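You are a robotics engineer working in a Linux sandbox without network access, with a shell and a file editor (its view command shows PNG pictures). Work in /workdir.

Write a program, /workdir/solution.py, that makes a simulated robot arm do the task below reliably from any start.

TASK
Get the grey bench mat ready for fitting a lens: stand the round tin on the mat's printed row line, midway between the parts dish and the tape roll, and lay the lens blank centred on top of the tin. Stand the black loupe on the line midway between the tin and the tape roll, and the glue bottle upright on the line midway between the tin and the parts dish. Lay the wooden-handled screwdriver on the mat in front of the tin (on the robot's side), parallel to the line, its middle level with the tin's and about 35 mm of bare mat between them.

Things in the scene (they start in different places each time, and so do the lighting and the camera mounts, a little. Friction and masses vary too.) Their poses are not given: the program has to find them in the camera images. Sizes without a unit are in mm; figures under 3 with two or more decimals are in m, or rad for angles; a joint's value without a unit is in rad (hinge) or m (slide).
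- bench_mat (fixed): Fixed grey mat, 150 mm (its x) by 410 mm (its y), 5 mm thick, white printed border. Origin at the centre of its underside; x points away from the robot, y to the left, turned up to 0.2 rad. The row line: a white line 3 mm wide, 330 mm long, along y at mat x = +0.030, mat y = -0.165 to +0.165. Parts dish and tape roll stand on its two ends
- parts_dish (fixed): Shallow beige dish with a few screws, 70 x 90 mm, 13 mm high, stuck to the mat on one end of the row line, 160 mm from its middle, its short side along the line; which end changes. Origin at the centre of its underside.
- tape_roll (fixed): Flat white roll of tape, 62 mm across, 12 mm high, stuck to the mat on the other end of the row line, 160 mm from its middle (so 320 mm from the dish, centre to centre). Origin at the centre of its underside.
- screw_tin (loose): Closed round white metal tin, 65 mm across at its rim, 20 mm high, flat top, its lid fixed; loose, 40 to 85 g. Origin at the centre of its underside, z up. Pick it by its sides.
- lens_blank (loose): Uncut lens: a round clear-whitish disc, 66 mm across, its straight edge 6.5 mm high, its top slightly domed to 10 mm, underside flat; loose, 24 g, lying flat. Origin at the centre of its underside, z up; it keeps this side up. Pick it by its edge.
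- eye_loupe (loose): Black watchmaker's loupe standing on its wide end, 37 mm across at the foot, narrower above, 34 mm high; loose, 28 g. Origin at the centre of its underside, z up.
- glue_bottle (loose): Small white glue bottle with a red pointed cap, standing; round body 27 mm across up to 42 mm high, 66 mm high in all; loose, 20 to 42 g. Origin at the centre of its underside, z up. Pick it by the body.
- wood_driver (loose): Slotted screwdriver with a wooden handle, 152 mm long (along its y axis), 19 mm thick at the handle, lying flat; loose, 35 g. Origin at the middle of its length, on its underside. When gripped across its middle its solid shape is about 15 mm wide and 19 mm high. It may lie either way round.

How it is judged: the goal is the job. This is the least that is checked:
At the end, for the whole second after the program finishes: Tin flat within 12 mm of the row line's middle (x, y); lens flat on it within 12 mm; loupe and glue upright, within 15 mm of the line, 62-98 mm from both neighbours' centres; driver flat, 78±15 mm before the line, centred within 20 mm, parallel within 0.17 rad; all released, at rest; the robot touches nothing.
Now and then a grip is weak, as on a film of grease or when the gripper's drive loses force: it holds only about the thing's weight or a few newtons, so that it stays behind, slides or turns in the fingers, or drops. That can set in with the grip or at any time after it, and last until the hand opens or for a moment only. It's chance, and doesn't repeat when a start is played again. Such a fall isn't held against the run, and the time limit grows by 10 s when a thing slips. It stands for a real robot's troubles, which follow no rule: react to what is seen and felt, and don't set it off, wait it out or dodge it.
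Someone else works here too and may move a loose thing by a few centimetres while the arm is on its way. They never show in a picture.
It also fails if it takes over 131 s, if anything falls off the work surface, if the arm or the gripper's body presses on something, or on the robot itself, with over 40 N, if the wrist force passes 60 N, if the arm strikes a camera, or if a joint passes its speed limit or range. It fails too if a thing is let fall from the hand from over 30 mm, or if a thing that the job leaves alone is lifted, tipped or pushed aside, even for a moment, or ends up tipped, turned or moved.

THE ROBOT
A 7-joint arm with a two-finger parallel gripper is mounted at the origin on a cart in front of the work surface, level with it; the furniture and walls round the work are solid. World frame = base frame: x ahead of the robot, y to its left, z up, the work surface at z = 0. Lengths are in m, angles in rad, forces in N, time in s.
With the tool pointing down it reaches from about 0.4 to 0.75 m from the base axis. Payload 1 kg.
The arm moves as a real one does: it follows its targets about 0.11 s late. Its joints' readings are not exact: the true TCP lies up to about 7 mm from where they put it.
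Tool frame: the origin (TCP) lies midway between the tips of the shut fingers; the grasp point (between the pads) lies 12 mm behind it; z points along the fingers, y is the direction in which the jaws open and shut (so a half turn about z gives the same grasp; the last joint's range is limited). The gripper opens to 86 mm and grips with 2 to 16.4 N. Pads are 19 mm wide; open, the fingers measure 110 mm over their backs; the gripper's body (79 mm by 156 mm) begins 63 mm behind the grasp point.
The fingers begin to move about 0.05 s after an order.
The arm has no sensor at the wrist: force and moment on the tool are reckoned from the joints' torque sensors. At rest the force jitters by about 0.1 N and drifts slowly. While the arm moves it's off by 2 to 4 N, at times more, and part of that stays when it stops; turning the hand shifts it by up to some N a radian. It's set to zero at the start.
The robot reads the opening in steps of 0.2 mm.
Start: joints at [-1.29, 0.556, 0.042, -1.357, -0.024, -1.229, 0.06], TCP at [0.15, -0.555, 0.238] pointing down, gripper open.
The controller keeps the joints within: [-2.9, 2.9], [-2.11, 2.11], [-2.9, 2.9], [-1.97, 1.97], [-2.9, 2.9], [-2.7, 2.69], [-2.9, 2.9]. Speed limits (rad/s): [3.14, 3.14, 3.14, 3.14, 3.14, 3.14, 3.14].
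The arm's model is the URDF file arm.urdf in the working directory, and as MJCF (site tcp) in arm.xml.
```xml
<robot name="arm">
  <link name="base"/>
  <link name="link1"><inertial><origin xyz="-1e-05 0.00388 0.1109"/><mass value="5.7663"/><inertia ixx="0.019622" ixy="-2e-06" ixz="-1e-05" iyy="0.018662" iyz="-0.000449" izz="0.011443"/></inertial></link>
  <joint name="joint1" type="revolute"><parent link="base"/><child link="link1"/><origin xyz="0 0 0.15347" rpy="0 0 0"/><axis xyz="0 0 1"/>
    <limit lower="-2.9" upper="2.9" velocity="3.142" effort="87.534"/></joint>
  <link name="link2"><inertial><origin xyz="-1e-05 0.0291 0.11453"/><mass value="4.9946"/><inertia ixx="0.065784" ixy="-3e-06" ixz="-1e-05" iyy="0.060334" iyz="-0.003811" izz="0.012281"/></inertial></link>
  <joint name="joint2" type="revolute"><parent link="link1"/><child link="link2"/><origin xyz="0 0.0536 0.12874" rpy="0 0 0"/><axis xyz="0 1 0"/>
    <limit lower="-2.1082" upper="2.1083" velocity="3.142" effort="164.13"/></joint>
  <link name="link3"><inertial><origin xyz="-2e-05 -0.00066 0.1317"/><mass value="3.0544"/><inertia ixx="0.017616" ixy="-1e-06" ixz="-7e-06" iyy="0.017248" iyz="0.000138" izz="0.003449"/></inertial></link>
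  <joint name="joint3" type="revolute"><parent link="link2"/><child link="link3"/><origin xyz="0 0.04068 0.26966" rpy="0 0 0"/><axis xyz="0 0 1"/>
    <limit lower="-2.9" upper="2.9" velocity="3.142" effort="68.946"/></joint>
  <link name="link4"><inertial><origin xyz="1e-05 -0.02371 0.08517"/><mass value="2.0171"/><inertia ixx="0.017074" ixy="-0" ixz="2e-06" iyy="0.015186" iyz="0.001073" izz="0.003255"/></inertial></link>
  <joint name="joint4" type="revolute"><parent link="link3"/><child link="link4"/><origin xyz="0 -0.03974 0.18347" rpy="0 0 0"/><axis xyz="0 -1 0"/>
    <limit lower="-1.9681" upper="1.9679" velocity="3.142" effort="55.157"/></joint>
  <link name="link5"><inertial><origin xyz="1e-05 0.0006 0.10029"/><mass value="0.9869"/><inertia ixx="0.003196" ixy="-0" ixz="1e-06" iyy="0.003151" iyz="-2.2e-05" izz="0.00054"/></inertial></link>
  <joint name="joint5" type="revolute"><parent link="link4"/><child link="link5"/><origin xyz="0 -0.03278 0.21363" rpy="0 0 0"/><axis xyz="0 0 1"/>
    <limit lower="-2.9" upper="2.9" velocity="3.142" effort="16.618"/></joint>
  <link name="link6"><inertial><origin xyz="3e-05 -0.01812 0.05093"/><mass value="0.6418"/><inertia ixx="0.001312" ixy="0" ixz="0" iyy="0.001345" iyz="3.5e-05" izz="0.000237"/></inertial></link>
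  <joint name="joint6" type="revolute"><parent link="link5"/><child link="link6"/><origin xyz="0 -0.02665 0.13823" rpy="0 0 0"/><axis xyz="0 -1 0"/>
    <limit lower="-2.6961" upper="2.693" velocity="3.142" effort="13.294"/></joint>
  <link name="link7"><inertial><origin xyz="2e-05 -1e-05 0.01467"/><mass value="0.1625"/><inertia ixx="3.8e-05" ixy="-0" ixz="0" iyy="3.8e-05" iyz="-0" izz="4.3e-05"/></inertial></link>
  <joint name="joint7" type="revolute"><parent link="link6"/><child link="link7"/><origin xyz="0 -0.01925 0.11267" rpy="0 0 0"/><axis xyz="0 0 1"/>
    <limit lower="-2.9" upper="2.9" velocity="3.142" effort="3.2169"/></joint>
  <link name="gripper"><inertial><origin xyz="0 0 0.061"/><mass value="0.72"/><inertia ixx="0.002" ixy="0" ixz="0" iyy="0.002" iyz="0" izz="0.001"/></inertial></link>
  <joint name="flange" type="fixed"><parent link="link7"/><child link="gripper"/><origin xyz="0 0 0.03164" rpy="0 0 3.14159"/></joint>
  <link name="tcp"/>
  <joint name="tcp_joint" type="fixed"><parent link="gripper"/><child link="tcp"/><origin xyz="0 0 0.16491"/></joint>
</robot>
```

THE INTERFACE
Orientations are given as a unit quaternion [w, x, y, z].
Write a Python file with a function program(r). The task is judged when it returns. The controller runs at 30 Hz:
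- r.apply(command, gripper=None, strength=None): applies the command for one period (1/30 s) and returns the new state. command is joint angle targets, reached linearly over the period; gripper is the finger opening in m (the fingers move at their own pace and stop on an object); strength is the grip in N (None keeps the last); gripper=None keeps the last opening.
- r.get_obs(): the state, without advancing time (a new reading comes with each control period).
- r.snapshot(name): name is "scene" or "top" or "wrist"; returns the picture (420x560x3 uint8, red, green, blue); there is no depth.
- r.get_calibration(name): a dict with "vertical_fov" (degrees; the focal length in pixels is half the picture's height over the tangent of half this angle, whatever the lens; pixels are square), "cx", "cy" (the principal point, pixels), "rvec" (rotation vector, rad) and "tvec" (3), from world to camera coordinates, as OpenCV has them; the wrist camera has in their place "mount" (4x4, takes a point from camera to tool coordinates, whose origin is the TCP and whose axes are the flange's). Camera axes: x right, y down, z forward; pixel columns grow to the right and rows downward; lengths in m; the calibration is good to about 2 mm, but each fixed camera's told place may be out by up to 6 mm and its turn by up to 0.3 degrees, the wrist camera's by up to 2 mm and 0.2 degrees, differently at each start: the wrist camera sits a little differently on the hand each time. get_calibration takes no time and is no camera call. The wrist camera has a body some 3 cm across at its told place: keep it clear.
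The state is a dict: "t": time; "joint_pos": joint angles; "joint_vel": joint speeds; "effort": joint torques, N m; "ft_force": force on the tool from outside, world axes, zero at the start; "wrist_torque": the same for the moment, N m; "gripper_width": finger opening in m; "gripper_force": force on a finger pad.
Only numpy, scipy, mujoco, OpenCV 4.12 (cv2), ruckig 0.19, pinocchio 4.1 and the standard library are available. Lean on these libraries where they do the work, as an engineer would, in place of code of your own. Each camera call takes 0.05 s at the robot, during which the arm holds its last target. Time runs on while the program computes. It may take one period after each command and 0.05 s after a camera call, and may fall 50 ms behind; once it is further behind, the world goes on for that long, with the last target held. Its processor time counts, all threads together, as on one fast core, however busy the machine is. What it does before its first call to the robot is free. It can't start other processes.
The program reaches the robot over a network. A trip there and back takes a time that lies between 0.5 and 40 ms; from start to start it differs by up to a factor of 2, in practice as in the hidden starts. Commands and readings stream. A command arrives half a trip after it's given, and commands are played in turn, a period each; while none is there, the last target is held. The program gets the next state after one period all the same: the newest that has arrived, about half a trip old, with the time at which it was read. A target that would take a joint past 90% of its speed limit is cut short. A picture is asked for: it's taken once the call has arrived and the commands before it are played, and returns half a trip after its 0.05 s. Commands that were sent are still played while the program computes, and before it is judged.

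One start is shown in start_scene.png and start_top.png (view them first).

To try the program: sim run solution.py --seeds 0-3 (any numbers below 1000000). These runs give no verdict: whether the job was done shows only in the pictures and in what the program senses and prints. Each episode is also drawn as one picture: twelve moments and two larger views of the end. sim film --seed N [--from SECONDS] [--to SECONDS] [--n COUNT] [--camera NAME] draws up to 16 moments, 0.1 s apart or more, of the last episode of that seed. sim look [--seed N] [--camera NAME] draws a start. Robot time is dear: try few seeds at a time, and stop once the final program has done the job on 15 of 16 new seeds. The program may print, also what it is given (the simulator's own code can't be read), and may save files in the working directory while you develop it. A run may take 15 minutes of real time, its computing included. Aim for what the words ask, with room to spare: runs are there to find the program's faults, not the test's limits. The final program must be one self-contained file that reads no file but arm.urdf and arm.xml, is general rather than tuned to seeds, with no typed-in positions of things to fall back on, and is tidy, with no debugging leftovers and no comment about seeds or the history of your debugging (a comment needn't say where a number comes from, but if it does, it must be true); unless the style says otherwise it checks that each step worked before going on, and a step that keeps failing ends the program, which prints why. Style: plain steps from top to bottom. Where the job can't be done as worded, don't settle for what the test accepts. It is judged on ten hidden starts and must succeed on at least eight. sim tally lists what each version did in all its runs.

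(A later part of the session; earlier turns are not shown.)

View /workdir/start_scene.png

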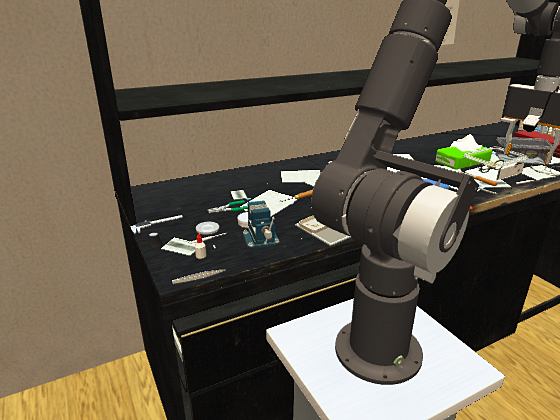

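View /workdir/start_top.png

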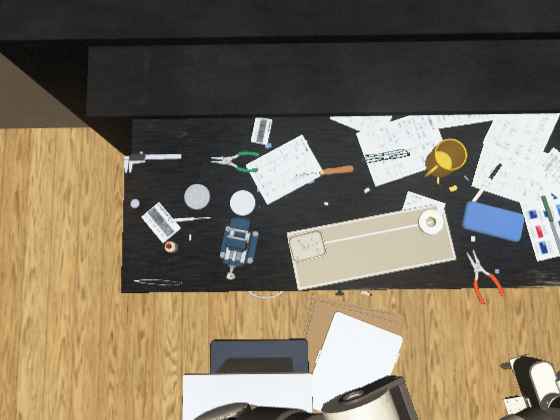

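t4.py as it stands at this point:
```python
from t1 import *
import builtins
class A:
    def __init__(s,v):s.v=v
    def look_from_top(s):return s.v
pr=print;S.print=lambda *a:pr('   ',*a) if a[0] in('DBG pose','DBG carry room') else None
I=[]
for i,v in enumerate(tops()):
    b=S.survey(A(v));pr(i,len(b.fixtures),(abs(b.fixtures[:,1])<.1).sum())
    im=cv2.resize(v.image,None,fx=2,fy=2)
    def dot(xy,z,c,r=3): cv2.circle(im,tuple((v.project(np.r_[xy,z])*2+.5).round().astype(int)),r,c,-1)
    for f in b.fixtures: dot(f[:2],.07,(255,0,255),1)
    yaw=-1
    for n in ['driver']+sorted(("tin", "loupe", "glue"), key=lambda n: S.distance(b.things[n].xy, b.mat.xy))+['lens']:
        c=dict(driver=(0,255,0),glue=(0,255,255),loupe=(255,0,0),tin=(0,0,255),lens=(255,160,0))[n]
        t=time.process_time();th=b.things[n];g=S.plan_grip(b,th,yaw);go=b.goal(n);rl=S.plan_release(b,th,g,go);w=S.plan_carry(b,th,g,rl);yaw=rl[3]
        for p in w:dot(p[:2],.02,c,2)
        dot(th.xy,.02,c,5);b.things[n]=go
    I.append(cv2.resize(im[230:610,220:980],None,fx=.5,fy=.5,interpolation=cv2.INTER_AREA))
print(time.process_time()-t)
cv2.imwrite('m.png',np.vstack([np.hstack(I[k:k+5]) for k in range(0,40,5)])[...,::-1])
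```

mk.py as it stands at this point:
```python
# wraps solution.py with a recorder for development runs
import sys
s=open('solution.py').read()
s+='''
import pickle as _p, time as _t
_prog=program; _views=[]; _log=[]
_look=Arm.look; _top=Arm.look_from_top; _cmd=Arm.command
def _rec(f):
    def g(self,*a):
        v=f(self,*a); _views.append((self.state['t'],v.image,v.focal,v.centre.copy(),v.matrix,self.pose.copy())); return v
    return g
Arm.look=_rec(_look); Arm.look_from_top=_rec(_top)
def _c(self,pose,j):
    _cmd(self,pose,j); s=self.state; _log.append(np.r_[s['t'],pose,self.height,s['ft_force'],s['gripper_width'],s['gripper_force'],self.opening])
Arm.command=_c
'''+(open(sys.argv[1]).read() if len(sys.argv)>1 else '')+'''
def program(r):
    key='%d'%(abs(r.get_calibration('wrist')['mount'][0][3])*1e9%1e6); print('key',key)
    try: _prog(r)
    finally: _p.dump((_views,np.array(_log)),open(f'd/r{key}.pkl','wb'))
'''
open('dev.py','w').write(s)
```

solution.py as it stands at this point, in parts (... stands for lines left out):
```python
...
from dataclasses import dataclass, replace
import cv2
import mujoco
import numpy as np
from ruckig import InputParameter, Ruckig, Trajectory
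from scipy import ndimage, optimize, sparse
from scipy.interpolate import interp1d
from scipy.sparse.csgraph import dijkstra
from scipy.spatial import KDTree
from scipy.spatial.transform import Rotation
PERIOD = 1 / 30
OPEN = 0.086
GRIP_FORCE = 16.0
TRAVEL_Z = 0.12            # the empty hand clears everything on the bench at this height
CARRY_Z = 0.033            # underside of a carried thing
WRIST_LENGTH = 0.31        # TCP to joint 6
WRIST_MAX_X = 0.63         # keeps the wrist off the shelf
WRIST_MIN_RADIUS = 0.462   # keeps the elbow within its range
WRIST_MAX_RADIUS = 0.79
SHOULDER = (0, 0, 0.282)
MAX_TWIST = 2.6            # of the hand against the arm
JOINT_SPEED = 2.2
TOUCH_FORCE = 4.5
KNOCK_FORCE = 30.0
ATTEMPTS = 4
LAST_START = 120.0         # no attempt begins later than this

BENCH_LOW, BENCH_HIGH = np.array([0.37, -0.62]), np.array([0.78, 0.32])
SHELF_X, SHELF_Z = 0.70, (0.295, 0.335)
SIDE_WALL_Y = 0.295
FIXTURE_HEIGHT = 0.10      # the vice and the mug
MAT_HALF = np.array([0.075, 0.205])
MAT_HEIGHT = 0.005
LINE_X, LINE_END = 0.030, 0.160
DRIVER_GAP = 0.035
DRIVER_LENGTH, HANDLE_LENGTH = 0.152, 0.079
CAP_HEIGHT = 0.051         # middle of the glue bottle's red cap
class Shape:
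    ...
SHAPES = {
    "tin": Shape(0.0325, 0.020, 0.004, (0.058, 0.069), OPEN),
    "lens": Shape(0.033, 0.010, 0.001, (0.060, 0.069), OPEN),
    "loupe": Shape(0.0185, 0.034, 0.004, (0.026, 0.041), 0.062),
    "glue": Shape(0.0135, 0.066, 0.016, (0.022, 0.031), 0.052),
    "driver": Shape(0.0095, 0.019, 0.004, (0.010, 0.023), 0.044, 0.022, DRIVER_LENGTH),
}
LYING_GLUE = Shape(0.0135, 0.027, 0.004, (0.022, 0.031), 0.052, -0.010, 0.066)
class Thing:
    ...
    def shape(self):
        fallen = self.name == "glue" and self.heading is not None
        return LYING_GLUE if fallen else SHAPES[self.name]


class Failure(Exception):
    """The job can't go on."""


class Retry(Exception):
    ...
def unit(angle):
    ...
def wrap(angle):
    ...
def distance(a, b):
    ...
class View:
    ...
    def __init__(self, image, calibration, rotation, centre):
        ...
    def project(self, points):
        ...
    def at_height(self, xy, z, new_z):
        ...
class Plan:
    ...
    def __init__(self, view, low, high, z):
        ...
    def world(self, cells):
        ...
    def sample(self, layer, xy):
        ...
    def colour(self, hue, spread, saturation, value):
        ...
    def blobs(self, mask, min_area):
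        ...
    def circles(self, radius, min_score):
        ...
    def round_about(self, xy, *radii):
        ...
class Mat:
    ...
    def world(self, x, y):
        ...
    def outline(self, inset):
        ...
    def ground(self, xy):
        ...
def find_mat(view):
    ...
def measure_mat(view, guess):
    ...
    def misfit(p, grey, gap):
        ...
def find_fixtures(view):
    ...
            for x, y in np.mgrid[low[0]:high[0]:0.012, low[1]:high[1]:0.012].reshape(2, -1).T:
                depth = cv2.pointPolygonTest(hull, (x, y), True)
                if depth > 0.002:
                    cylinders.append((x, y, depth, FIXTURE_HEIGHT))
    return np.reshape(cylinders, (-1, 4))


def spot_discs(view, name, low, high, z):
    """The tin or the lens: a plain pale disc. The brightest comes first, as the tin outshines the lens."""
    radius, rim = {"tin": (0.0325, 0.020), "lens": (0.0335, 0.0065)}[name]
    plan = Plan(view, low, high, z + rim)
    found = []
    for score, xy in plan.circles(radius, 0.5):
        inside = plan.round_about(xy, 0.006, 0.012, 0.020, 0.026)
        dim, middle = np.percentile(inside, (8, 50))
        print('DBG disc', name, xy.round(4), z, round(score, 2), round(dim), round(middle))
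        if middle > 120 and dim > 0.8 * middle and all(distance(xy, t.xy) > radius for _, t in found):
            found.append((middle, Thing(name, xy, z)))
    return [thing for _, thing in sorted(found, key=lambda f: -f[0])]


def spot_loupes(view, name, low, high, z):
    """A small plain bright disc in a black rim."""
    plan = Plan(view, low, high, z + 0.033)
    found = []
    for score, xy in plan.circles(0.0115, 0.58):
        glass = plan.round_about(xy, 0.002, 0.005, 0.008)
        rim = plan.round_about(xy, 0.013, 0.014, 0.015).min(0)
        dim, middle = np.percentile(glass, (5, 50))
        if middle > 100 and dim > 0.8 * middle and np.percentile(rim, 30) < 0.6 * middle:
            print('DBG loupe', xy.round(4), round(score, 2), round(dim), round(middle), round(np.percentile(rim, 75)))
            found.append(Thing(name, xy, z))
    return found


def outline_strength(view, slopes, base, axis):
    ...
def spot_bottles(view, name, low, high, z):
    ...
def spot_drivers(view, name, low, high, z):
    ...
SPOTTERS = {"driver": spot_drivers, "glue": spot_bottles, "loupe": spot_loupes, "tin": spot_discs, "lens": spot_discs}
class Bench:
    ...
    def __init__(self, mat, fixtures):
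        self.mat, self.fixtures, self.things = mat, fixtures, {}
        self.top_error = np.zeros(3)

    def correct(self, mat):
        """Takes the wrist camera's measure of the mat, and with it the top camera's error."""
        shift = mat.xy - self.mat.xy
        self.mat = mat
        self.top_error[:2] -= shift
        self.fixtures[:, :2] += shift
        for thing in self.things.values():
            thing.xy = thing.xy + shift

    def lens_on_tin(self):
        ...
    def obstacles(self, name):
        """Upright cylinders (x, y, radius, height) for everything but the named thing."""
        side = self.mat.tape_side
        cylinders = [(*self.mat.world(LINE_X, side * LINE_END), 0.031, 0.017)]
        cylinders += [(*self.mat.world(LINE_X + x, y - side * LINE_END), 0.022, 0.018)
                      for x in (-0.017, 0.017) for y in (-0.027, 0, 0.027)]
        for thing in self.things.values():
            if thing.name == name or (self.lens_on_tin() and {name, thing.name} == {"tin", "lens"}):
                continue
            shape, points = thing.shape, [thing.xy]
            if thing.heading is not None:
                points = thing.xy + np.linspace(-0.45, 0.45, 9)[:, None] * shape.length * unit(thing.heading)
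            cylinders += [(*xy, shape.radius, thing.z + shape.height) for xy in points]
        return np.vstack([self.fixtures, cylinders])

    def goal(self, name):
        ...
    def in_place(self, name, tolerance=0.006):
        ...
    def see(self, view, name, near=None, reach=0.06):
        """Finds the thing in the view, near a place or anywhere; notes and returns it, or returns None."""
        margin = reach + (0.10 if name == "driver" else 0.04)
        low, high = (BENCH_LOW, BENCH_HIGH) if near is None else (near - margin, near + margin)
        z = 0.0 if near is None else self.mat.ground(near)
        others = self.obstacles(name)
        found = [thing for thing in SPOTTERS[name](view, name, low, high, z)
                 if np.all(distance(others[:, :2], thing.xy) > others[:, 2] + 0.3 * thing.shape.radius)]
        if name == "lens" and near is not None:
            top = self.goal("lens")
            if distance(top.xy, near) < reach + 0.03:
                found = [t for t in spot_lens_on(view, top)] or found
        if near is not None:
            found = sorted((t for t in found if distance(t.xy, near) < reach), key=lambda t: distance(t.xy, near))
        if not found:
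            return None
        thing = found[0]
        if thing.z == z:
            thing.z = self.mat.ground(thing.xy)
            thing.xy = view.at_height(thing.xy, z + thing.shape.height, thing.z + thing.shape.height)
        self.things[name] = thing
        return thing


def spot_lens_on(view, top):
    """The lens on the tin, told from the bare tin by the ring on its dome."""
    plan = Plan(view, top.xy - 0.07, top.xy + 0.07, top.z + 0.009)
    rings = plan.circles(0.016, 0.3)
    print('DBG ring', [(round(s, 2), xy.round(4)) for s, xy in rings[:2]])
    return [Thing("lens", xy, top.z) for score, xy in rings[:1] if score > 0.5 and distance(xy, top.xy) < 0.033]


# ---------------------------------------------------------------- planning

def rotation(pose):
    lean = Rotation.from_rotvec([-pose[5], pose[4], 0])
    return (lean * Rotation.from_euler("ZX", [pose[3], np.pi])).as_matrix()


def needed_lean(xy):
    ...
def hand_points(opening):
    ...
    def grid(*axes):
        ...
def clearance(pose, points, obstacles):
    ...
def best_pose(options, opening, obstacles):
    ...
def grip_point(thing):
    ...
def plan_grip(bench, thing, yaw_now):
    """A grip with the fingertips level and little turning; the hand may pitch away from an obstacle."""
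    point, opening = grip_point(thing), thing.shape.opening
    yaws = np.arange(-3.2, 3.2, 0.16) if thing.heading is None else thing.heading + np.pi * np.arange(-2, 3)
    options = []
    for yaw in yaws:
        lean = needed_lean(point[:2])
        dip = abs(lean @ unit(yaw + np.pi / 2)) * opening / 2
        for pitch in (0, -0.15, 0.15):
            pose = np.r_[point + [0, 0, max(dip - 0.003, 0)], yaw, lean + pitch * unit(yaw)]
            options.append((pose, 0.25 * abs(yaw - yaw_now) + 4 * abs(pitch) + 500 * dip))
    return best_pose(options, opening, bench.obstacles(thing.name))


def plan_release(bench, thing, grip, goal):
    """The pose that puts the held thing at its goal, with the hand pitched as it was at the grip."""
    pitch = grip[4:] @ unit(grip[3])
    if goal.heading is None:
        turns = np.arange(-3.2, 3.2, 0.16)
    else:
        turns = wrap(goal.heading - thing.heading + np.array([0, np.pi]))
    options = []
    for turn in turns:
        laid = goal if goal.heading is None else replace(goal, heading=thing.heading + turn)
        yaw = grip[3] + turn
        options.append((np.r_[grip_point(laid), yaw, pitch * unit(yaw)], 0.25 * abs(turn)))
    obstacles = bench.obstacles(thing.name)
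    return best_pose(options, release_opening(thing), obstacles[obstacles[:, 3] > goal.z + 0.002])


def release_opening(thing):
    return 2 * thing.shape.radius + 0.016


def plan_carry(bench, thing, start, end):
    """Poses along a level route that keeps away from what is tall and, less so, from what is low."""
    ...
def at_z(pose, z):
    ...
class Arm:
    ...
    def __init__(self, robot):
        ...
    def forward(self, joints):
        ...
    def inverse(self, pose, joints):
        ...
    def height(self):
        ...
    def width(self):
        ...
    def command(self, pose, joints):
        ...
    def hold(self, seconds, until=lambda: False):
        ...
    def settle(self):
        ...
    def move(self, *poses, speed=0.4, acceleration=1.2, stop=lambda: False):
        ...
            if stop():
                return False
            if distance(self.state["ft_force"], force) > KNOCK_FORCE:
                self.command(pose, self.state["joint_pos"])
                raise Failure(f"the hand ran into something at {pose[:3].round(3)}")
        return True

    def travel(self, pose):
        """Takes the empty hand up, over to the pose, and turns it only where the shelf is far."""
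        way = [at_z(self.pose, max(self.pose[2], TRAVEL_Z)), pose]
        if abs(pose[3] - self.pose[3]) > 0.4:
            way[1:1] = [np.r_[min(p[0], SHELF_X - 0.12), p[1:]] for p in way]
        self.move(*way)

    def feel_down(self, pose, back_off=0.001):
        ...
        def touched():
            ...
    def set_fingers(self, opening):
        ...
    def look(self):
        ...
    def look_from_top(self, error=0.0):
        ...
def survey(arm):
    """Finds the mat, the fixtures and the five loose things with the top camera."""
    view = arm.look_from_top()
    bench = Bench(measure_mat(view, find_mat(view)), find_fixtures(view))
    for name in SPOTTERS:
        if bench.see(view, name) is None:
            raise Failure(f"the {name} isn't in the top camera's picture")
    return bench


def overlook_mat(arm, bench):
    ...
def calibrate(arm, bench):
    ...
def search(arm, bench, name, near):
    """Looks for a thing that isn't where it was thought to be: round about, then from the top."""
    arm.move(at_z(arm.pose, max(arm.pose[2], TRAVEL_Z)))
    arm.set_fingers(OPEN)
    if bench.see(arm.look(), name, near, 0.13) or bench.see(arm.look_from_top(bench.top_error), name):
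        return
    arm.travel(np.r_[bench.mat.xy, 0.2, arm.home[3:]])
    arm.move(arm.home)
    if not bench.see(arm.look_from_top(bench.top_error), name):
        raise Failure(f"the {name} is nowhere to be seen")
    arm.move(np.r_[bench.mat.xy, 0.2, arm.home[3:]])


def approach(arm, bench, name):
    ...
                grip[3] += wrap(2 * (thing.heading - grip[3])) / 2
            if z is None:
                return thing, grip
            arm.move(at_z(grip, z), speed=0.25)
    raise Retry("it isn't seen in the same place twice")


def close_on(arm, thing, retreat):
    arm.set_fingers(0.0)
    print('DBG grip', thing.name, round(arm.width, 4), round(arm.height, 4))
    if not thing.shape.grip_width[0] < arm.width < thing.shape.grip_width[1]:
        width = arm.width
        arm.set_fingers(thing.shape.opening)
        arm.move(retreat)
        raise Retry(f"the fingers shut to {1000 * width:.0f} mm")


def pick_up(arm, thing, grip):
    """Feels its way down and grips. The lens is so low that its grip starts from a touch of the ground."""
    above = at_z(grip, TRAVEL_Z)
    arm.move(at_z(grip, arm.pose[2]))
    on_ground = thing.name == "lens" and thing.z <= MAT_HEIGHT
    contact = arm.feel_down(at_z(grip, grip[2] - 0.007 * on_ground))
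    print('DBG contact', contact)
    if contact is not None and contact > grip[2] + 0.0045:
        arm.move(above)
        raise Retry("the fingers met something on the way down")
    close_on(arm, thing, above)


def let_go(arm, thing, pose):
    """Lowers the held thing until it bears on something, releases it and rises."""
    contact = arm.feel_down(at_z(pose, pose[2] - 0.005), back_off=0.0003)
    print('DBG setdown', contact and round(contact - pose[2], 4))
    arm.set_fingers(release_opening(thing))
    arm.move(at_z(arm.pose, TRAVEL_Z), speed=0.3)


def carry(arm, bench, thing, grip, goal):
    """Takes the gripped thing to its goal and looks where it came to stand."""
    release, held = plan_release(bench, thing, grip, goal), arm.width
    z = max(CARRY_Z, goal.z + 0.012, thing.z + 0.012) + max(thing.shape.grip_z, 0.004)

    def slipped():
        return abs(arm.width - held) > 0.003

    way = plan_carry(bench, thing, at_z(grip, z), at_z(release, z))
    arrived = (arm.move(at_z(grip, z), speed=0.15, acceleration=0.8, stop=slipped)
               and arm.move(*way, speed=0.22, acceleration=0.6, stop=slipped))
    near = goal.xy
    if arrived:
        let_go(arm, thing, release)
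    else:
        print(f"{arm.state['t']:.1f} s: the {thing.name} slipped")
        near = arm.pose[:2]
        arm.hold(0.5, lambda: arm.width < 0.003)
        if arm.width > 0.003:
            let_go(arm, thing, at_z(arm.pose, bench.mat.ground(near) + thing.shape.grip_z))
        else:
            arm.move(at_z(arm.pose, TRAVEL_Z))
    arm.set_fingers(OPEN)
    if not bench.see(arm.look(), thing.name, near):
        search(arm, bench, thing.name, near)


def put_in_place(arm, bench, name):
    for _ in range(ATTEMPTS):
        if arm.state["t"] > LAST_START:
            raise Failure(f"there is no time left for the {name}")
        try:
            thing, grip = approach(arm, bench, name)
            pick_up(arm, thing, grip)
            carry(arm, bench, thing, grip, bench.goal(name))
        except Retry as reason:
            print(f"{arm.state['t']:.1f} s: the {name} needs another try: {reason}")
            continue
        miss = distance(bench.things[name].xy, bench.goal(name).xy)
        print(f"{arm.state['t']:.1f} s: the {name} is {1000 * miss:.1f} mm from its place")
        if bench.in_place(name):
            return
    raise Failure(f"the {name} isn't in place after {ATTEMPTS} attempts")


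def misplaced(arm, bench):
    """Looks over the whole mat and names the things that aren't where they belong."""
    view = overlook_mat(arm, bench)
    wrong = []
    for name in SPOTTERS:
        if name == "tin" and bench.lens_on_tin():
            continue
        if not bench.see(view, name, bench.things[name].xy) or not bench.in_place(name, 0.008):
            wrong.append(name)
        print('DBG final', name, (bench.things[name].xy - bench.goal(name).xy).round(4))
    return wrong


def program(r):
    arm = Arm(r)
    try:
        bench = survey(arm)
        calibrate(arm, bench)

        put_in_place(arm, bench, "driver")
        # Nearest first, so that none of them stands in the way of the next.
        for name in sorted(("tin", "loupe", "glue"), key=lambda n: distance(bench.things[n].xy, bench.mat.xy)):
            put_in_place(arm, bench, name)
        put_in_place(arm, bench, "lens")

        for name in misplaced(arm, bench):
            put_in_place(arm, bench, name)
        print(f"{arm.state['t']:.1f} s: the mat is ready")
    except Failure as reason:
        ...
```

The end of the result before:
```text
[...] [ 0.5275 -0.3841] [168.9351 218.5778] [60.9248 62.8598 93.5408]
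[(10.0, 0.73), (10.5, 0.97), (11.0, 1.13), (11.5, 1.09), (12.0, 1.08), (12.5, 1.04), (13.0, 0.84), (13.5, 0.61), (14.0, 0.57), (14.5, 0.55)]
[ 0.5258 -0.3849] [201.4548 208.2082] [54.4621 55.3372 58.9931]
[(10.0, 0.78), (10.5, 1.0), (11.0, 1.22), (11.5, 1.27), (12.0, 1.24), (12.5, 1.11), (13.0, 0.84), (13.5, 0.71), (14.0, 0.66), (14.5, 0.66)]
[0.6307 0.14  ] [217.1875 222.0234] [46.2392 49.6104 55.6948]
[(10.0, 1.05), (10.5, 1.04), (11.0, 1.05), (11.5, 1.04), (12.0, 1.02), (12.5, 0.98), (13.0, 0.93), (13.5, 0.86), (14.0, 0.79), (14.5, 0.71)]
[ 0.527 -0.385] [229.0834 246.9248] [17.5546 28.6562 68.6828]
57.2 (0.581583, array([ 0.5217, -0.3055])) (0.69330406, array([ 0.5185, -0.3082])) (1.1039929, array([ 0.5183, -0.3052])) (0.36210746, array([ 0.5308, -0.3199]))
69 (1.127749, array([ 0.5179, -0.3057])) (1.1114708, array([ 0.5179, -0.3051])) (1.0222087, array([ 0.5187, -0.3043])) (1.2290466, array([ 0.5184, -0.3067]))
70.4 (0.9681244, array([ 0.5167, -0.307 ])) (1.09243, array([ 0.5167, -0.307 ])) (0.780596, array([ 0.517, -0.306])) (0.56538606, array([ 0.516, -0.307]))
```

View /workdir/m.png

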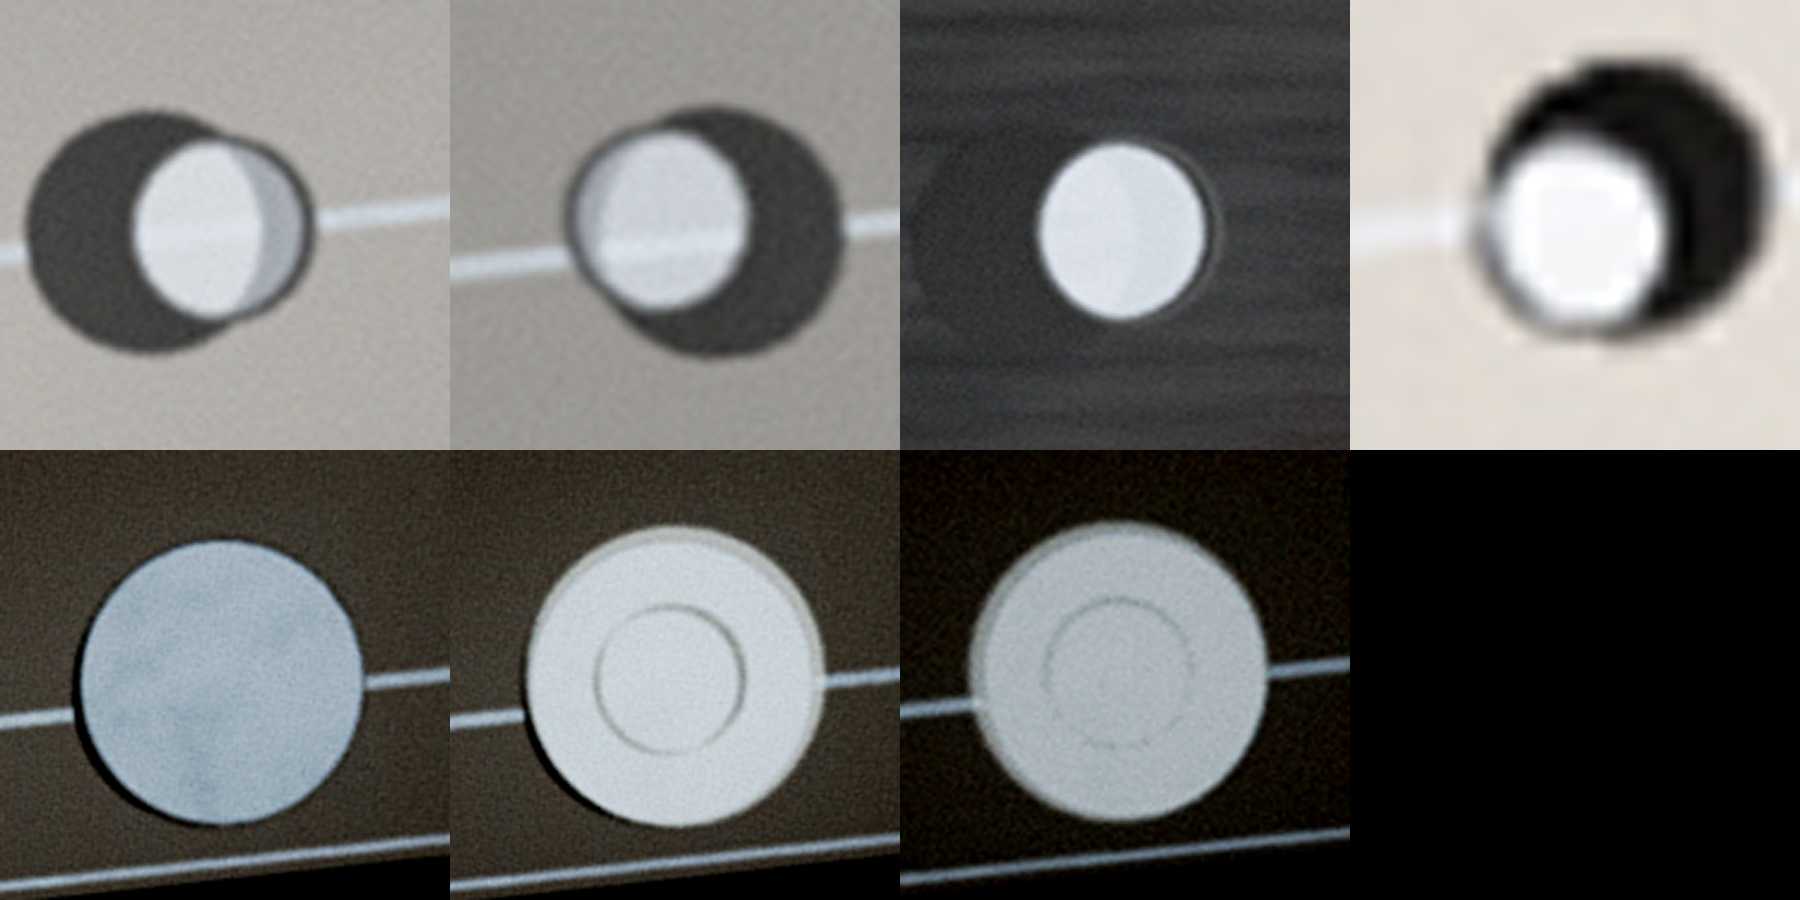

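```bash
cd /workdir; python3 - <<'E'
s=open('solution.py').read()
def rep(a,b):
    global s
    assert s.count(a)==1,(s.count(a),a)
    s=s.replace(a,b)
rep("middle > 100 and dim > 0.8 * middle and np.percentile(rim, 30) < 0.6 * middle","middle > 100 and dim > 0.62 * middle and np.percentile(rim, 20) < 0.5 * middle")
rep("round(np.percentile(rim, 75))","round(np.percentile(rim, 20))")
rep('"""A small plain bright disc in a black rim."""','"""A small bright disc in a black rim."""')
a=s.index("def spot_lens_on");b=s.index("# ---------------------------------------------------------------- planning")
s=s[:a]+s[b:]
rep("def spot_loupes(",'''def spot_lens_on_tin(view, top):
    """Told from the bare tin by its wider and higher rim, or by the ring on its dome."""
    def best(radius, z):
        circles = Plan(view, top.xy - 0.075, top.xy + 0.075, z).circles(radius, 0.3)
        return next((c for c in circles if distance(c[1], top.xy) < 0.033), (0, None))

    (lens, xy), (tin, _), (ring, _) = best(0.033, top.z + 0.0065), best(0.0325, top.z), best(0.016, top.z + 0.0065)
    print('DBG ontin', round(lens, 2), round(tin, 2), round(ring, 2))
    return [Thing("lens", xy, top.z)] if lens > 0.6 and (lens > tin - 0.1 or ring > 0.7) else []


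def spot_loupes(''')
rep("found = [t for t in spot_lens_on(view, top)] or found","found = spot_lens_on_tin(view, top) or found")
rep("def spot_discs(",'''def find_litter(view, things):
    """Low cylinders on the small tools and scraps: narrow bright patches that aren't one of the things."""
    plan = Plan(view, BENCH_LOW, BENCH_HIGH, 0.0)
    value = cv2.morphologyEx(plan.rgb.max(2), cv2.MORPH_CLOSE, np.ones((3, 3)))
    narrow = cv2.morphologyEx(value, cv2.MORPH_TOPHAT, cv2.getStructuringElement(cv2.MORPH_ELLIPSE, (9, 9))) > 90
    points = np.unique(np.rint(plan.world(np.argwhere(narrow)) / 0.008), axis=0) * 0.008
    for thing in things:
        for xy in thing.spine():
            points = points[distance(points, xy) > thing.shape.radius + 0.008]
    return np.c_[points, np.full((len(points), 2), (0.004, 0.008))]


def spot_discs(''')
rep('''        return LYING_GLUE if fallen else SHAPES[self.name]
''','''        return LYING_GLUE if fallen else SHAPES[self.name]

    def spine(self):
        """Centres of the circles that cover it, seen from above."""
        if self.heading is None:
            return self.xy[None]
        return self.xy + np.linspace(-0.45, 0.45, 9)[:, None] * self.shape.length * unit(self.heading)
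''')
rep('''            shape, points = thing.shape, [thing.xy]
            if thing.heading is not None:
                points = thing.xy + np.linspace(-0.45, 0.45, 9)[:, None] * shape.length * unit(thing.heading)
            cylinders += [(*xy, shape.radius, thing.z + shape.height) for xy in points]
''','''            cylinders += [(*xy, thing.shape.radius, thing.z + thing.shape.height) for xy in thing.spine()]
''')
rep("        self.top_error = np.zeros(3)\n","        self.litter = np.zeros((0, 4))\n        self.top_error = np.zeros(3)\n")
rep("        self.fixtures[:, :2] += shift\n","        self.fixtures[:, :2] += shift\n        self.litter[:, :2] += shift\n")
rep('''picture")
    return bench
''','''picture")
    bench.litter = find_litter(view, bench.things.values())
    bench.litter = bench.litter[[bench.mat.ground(xy) == 0 for xy in bench.litter[:, :2]]]
    return bench
''')
rep('''        for pitch in (0, -0.15, 0.15):
''','''        tips = point[:2] + np.outer([-1, 1], (opening / 2 + 0.004) * unit(yaw + np.pi / 2))
        litter = distance(tips[:, None], bench.litter[:, :2]).min(initial=0.022)
        cost = 0.25 * abs(yaw - yaw_now) + 500 * dip + 60 * (0.022 - litter) * (point[2] < 0.012)
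        for pitch in (0, -0.15, 0.15):
''')
rep("options.append((pose, 0.25 * abs(yaw - yaw_now) + 4 * abs(pitch) + 500 * dip))","options.append((pose, cost + 4 * abs(pitch)))")
rep('"""A grip with the fingertips level and little turning; the hand may pitch away from an obstacle."""','"""A grip with the fingertips level and off the litter; the hand may pitch away from an obstacle."""')
rep("def release_opening(",'''def plan_righting(bench, bottle, least_room):
    """Grip and release that stand a fallen bottle up where it lies, or None if there is no room.

    The hand leans 45 degrees over the cap to grip, and 45 degrees the other way to release.
    """
    axis, shape = unit(bottle.heading), bottle.shape
    obstacles, points = bench.obstacles("glue"), hand_points(shape.opening)
    tips = np.append(grip_point(bottle)[:2] - 0.0085 * axis, bottle.z)
    for yaw in sorted(bottle.heading + np.pi * np.arange(-2, 3), key=abs):
        grip = np.r_[tips + [0, 0, 0.011], yaw, np.pi / 4 * axis]
        release = np.r_[tips + [0, 0, 0.015], yaw, -np.pi / 4 * axis]
        if all(clearance(pose, points, obstacles) > least_room for pose in (grip, release)):
            return grip, release
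    return None


def find_righting_place(bench, bottle):
    """The nearest clear and level place where the fallen bottle, laid across the arm, can be stood up."""
    clutter = np.vstack([bench.obstacles("glue"), bench.litter])
    places = np.mgrid[BENCH_LOW[0] + 0.08:WRIST_MAX_X:0.02, BENCH_LOW[1] + 0.1:BENCH_HIGH[1] - 0.08:0.02]
    for xy in sorted(places.reshape(2, -1).T, key=lambda xy: distance(xy, bottle.xy)):
        across = np.arctan2(xy[1], xy[0]) + np.array([-1.57, 1.57, -1.2, 1.2, -1.9, 1.9])
        for heading in sorted(across, key=lambda h: abs(wrap(h - bottle.heading))):
            laid = Thing("glue", xy, bench.mat.ground(xy), heading)
            around = xy + 0.045 * unit(np.arange(8) * np.pi / 4).T
            if ((distance(laid.spine()[:, None], clutter[:, :2]) - clutter[:, 2]).min() > 0.03
                    and all(bench.mat.ground(p) == laid.z for p in around) and plan_righting(bench, laid, 0.014)):
                return laid
    raise Failure("there is no room to stand the glue bottle up")


def release_opening(''')
rep('''    else:
        turns = wrap(goal.heading - thing.heading + np.array([0, np.pi]))
''','''    else:
        half_turns = np.arange(-2, 3) if thing.name == "driver" else np.array([-2, 0, 2])
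        turns = wrap(goal.heading - thing.heading) + np.pi * half_turns
''')
rep('''    def travel(self, pose):''','''    def rise(self):
        """Takes the empty hand straight up, and out of a steep lean."""
        self.move(at_z(self.pose, max(self.pose[2], TRAVEL_Z)), speed=0.3)
        if distance(self.pose[4:], 0) > 0.4:
            self.move(np.r_[self.pose[:4], needed_lean(self.pose[:2])])

    def travel(self, pose):''')
rep("    arm.move(at_z(arm.pose, max(arm.pose[2], TRAVEL_Z)))\n    arm.set_fingers(OPEN)","    arm.rise()\n    arm.set_fingers(OPEN)")
a=s.index("def close_on(");b=s.index("def misplaced(")
s=s[:a]+'''def pick_up(arm, thing, grip):
    """Feels its way down and grips. The lens is so low that its grip starts from a touch of the ground."""
    arm.move(at_z(grip, arm.pose[2]))
    on_ground = thing.name == "lens" and thing.z <= MAT_HEIGHT
    contact = arm.feel_down(at_z(grip, grip[2] - 0.007 * on_ground))
    print('DBG contact', contact)
    if contact is not None and contact > grip[2] + 0.0045:
        arm.rise()
        raise Retry("the fingers met something on the way down")
    arm.set_fingers(0.0)
    width = arm.width
    print('DBG grip', thing.name, round(arm.width, 4), round(arm.height, 4))
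    if not thing.shape.grip_width[0] < width < thing.shape.grip_width[1]:
        arm.set_fingers(thing.shape.opening)
        arm.rise()
        raise Retry(f"the fingers shut to {1000 * width:.0f} mm")


def let_go(arm, thing, pose):
    """Lowers the held thing until it bears on something, and releases it."""
    contact = arm.feel_down(at_z(pose, pose[2] - 0.005), back_off=0.0003)
    print('DBG setdown', contact and round(contact - pose[2], 4))
    arm.set_fingers(release_opening(thing))


def deliver(arm, bench, thing, way, release):
    """Lifts the gripped thing, takes it along the way, sets it down and looks where it came to rest."""
    held = arm.width

    def slipped():
        return abs(arm.width - held) > 0.003

    if (arm.move(at_z(arm.pose, way[-1][2]), speed=0.15, acceleration=0.8, stop=slipped)
            and arm.move(*way, speed=0.22, acceleration=0.6, stop=slipped)):
        let_go(arm, thing, release)
    else:
        print(f"{arm.state['t']:.1f} s: the {thing.name} slipped")
        arm.hold(0.5, lambda: arm.width < 0.003)
        if arm.width > 0.003:
            let_go(arm, thing, at_z(arm.pose, bench.mat.ground(arm.pose[:2]) + thing.shape.grip_z))
    near = arm.pose[:2].copy()
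    arm.rise()
    arm.set_fingers(OPEN)
    if not bench.see(arm.look(), thing.name, near):
        search(arm, bench, thing.name, near)


def carry(arm, bench, thing, grip, goal):
    release = plan_release(bench, thing, grip, goal)
    z = max(CARRY_Z, goal.z + 0.012, thing.z + 0.012) + max(thing.shape.grip_z, 0.004)
    way = plan_carry(bench, thing, at_z(grip, z), at_z(release, z))
    pick_up(arm, thing, grip)
    deliver(arm, bench, thing, way, release)


def right_bottle(arm, bench, bottle, grip):
    """Stands the fallen bottle up or, if there is no room for that, lays it where there is."""
    poses = plan_righting(bench, bottle, 0.006)
    if poses is None:
        carry(arm, bench, bottle, grip, find_righting_place(bench, bottle))
        return
    grip, release = poses
    arm.travel(np.r_[grip[:2], TRAVEL_Z, grip[3], 0, 0])
    arm.move(at_z(grip, TRAVEL_Z), at_z(grip, grip[2] + 0.035))
    pick_up(arm, bottle, grip)
    deliver(arm, bench, bottle, [at_z(release, release[2] + 0.022)], release)


def put_in_place(arm, bench, name):
    for _ in range(ATTEMPTS):
        if arm.state["t"] > LAST_START:
            raise Failure(f"there is no time left for the {name}")
        try:
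            thing, grip = approach(arm, bench, name)
            if thing.shape is LYING_GLUE:
                print(f"{arm.state['t']:.1f} s: the glue bottle has fallen over")
                right_bottle(arm, bench, thing, grip)
            else:
                carry(arm, bench, thing, grip, bench.goal(name))
        except Retry as reason:
            print(f"{arm.state['t']:.1f} s: the {name} needs another try: {reason}")
            continue
        miss = distance(bench.things[name].xy, bench.goal(name).xy)
        print(f"{arm.state['t']:.1f} s: the {name} is {1000 * miss:.1f} mm from its place")
        if bench.in_place(name):
            return
    raise Failure(f"the {name} isn't in place after {ATTEMPTS} attempts")


'''+s[b:]
rep("ATTEMPTS = 4","ATTEMPTS = 6")
open('solution.py','w').write(s)
E
sed -i 's/    yaw=-1/    yaw=-1\n    for f in b.litter: dot(f[:2],0,(255,0,0),1)/; s/for p in w:dot.*/[dot(g[:2]+k*(th.shape.opening\/2+.004)*S.unit(g[3]+1.57),0,(0,255,0),4) for k in (-1,1)]/' t4.py; python3 t4.py > o.txt;tail -1 o.txt; grep pose o.txt | awk '$NF<0.011'; python3 mk.py; sim run dev.py --seeds 1-4 > r.txt 2>&1; grep -vE 'DBG (disc|mat|pose|carry|driver|loupe)' r.txt | cut -c1-250
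```

View /workdir/m.png

```text
0.05044460999999956
    DBG pose [ 0.58  -0.003  0.004 -0.64   0.12  -0.09 ] 0.0101
seed 1: ran (64.43 s, 0.65 s of it while the program computed)
  peaks (forces smoothed over 0.04 s; joint_speed as a share of its limit): {'wrist_N': 16.21, 'joint_speed': 0.61}
  printed:
    key 536289
    DBG glue [0.6018 0.1357] 1.0 0.77
    DBG calib -0.0027491056920624325 [-0.0041736  -0.00984326]
    DBG contact None
    DBG grip driver 0.0142 0.0041
    DBG setdown 0.0009
    15.6 s: the driver is 1.2 mm from its place
    DBG contact None
    DBG grip loupe 0.0336 0.0039
    DBG setdown 0.0004
    26.1 s: the loupe is 1.9 mm from its place
    DBG glue [0.6048 0.127 ] 1.0 0.49
    DBG glue [0.6049 0.127 ] 0.97 0.51
    DBG contact None
    DBG grip glue 0.0264 0.016
    DBG setdown -0.0001
    DBG glue [ 0.5182 -0.3181] 0.91 0.63
    38.2 s: the glue is 2.7 mm from its place
    DBG contact None
    DBG grip tin 0.0612 0.004
    DBG setdown -0.0004
    50.1 s: the tin is 2.1 mm from its place
    DBG contact -0.00037487297991118263
    DBG grip lens 0.0647 -0.0009
    DBG setdown -0.0012
    DBG ontin 1.06 0.97 1.24
    61.7 s: the lens is 1.6 mm from its place
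    DBG final driver [-0.0045 -0.0019]
    DBG glue [ 0.5139 -0.3193] 0.96 0.67
    DBG final glue [-0.0017 -0.0008]
    DBG final loupe [-0.0016 -0.0007]
    DBG ontin 1.04 0.65 0.49
    DBG final lens [-0.0034 -0.0005]
    63.1 s: the mat is ready
seed 2: ran (68.01 s, 0.57 s of it while the program computed)
  peaks (forces smoothed over 0.04 s; joint_speed as a share of its limit): {'wrist_N': 18.93, 'joint_speed': 0.58}; upsets: ['screw_tin was moved 19 mm at 16.7 s']
  printed:
    key 535169
    DBG glue [0.5911 0.27  ] 1.0 0.94
    DBG calib -0.0027874977282225056 [-0.01295872 -0.00303282]
    DBG contact None
    DBG grip driver 0.014 0.004
    DBG setdown 0.0008
    15.4 s: the driver is 0.2 mm from its place
    DBG contact None
    DBG grip loupe 0.0338 0.0039
    DBG setdown 0.0017
    26.5 s: the loupe is 0.5 mm from its place
    DBG moved tin
    DBG contact None
    DBG grip tin 0.061 0.004
    DBG setdown 0.0003
    39.0 s: the tin is 0.4 mm from its place
    DBG glue [0.5835 0.2639] 1.0 0.84
    DBG glue [0.5833 0.2631] 0.99 0.71
    DBG contact None
    DBG grip glue 0.0262 0.016
    DBG setdown 0.0
    DBG glue [ 0.4795 -0.3889] 0.93 0.67
    53.0 s: the glue is 0.8 mm from its place
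    DBG contact 0.0002640739864046794
    DBG grip lens 0.0646 -0.0001
    DBG setdown -0.0036
    DBG ontin 1.09 0.98 1.28
    65.4 s: the lens is 0.5 mm from its place
    DBG final driver [-0.0048 -0.0026]
    DBG glue [ 0.4762 -0.3899] 0.83 0.65
    DBG final glue [-0.0026 -0.0012]
    DBG final loupe [-0.0022 -0.0022]
    DBG ontin 1.05 0.68 0.82
    DBG final lens [-0.0027 -0.0013]
    66.6 s: the mat is ready
seed 3: ran (68.57 s, 0.57 s of it while the program computed)
  peaks (forces smoothed over 0.04 s; joint_speed as a share of its limit): {'wrist_N': 21.64, 'joint_speed': 0.58}; upsets: ['screw_tin was moved 25 mm at 5.7 s']
  printed:
    key 535322
    DBG glue [0.4653 0.182 ] 1.0 1.0
    DBG calib -0.0029385404041304365 [-0.00710165  0.00504786]
    DBG contact None
    DBG grip driver 0.014 0.0039
    DBG setdown 0.0006
    15.7 s: the driver is 0.7 mm from its place
    DBG moved tin
    DBG contact None
    DBG grip tin 0.061 0.004
    DBG setdown 0.0002
    27.5 s: the tin is 0.1 mm from its place
    DBG glue [0.4635 0.1824] 1.0 0.72
    DBG glue [0.4629 0.1825] 0.97 0.68
    DBG contact None
    DBG grip glue 0.0264 0.0159
    DBG setdown -0.0007
    DBG glue [ 0.4889 -0.3878] 0.97 0.62
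    41.4 s: the glue is 0.5 mm from its place
    DBG contact None
    DBG grip loupe 0.0331 0.0039
    DBG setdown 0.0004
    54.5 s: the loupe is 1.3 mm from its place
    DBG contact 0.0005910861600591467
    DBG grip lens 0.0647 -0.0008
    DBG setdown -0.0011
    DBG ontin 1.05 0.93 1.31
    65.7 s: the lens is 1.1 mm from its place
    DBG final driver [-0.0034 -0.0006]
    DBG glue [ 0.4883 -0.3862] 0.95 0.66
    DBG final glue [-0.0011  0.0015]
    DBG final loupe [-0.0017  0.0019]
    DBG ontin 1.01 0.83 0.61
    DBG final lens [-0.002   0.0023]
    67.2 s: the mat is ready
seed 4: ran (66.62 s, 0.62 s of it while the program computed)
  peaks (forces smoothed over 0.04 s; joint_speed as a share of its limit): {'wrist_N': 22.12, 'joint_speed': 0.62}
  printed:
    key 536987
    DBG glue [0.5939 0.264 ] 1.0 0.87
    DBG calib -0.002831635677361939 [-0.00072275 -0.00644424]
    DBG contact None
    DBG grip driver 0.0142 0.0041
    DBG setdown 0.004
    15.2 s: the driver is 1.0 mm from its place
    DBG contact None
    DBG grip loupe 0.0335 0.004
    DBG setdown -0.0001
    26.3 s: the loupe is 0.4 mm from its place
    DBG contact None
    DBG grip tin 0.0612 0.0039
    DBG setdown -0.0006
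    38.5 s: the tin is 1.0 mm from its place
    DBG glue [0.5963 0.2569] 1.0 0.7
    DBG glue [0.5967 0.2561] 0.98 0.76
    DBG contact None
    DBG grip glue 0.0264 0.0159
    DBG setdown -0.0001
    DBG glue [ 0.5091 -0.3706] 0.98 0.68
    52.3 s: the glue is 1.8 mm from its place
    DBG contact 0.0006807322699624264
    DBG grip lens 0.0649 -0.0008
    DBG setdown -0.0012
    DBG ontin 1.12 0.98 1.28
    63.7 s: the lens is 0.9 mm from its place
    DBG final driver [-0.002   0.0002]
    DBG glue [ 0.5073 -0.3691] 1.0 0.65
    DBG final glue [-0.0003  0.0004]
    DBG final loupe [-0.0013 -0.0004]
    DBG ontin 1.03 0.74 0.53
    DBG final lens [-0.0019  0.001 ]
    65.2 s: the mat is ready
seed 1 drawn, picture: /workdir/pics/film_8_1.png
seed 2 drawn, picture: /workdir/pics/film_8_2.png
seed 3 drawn, picture: /workdir/pics/film_8_3.png
seed 4 drawn, picture: /workdir/pics/film_8_4.png
4 run
```

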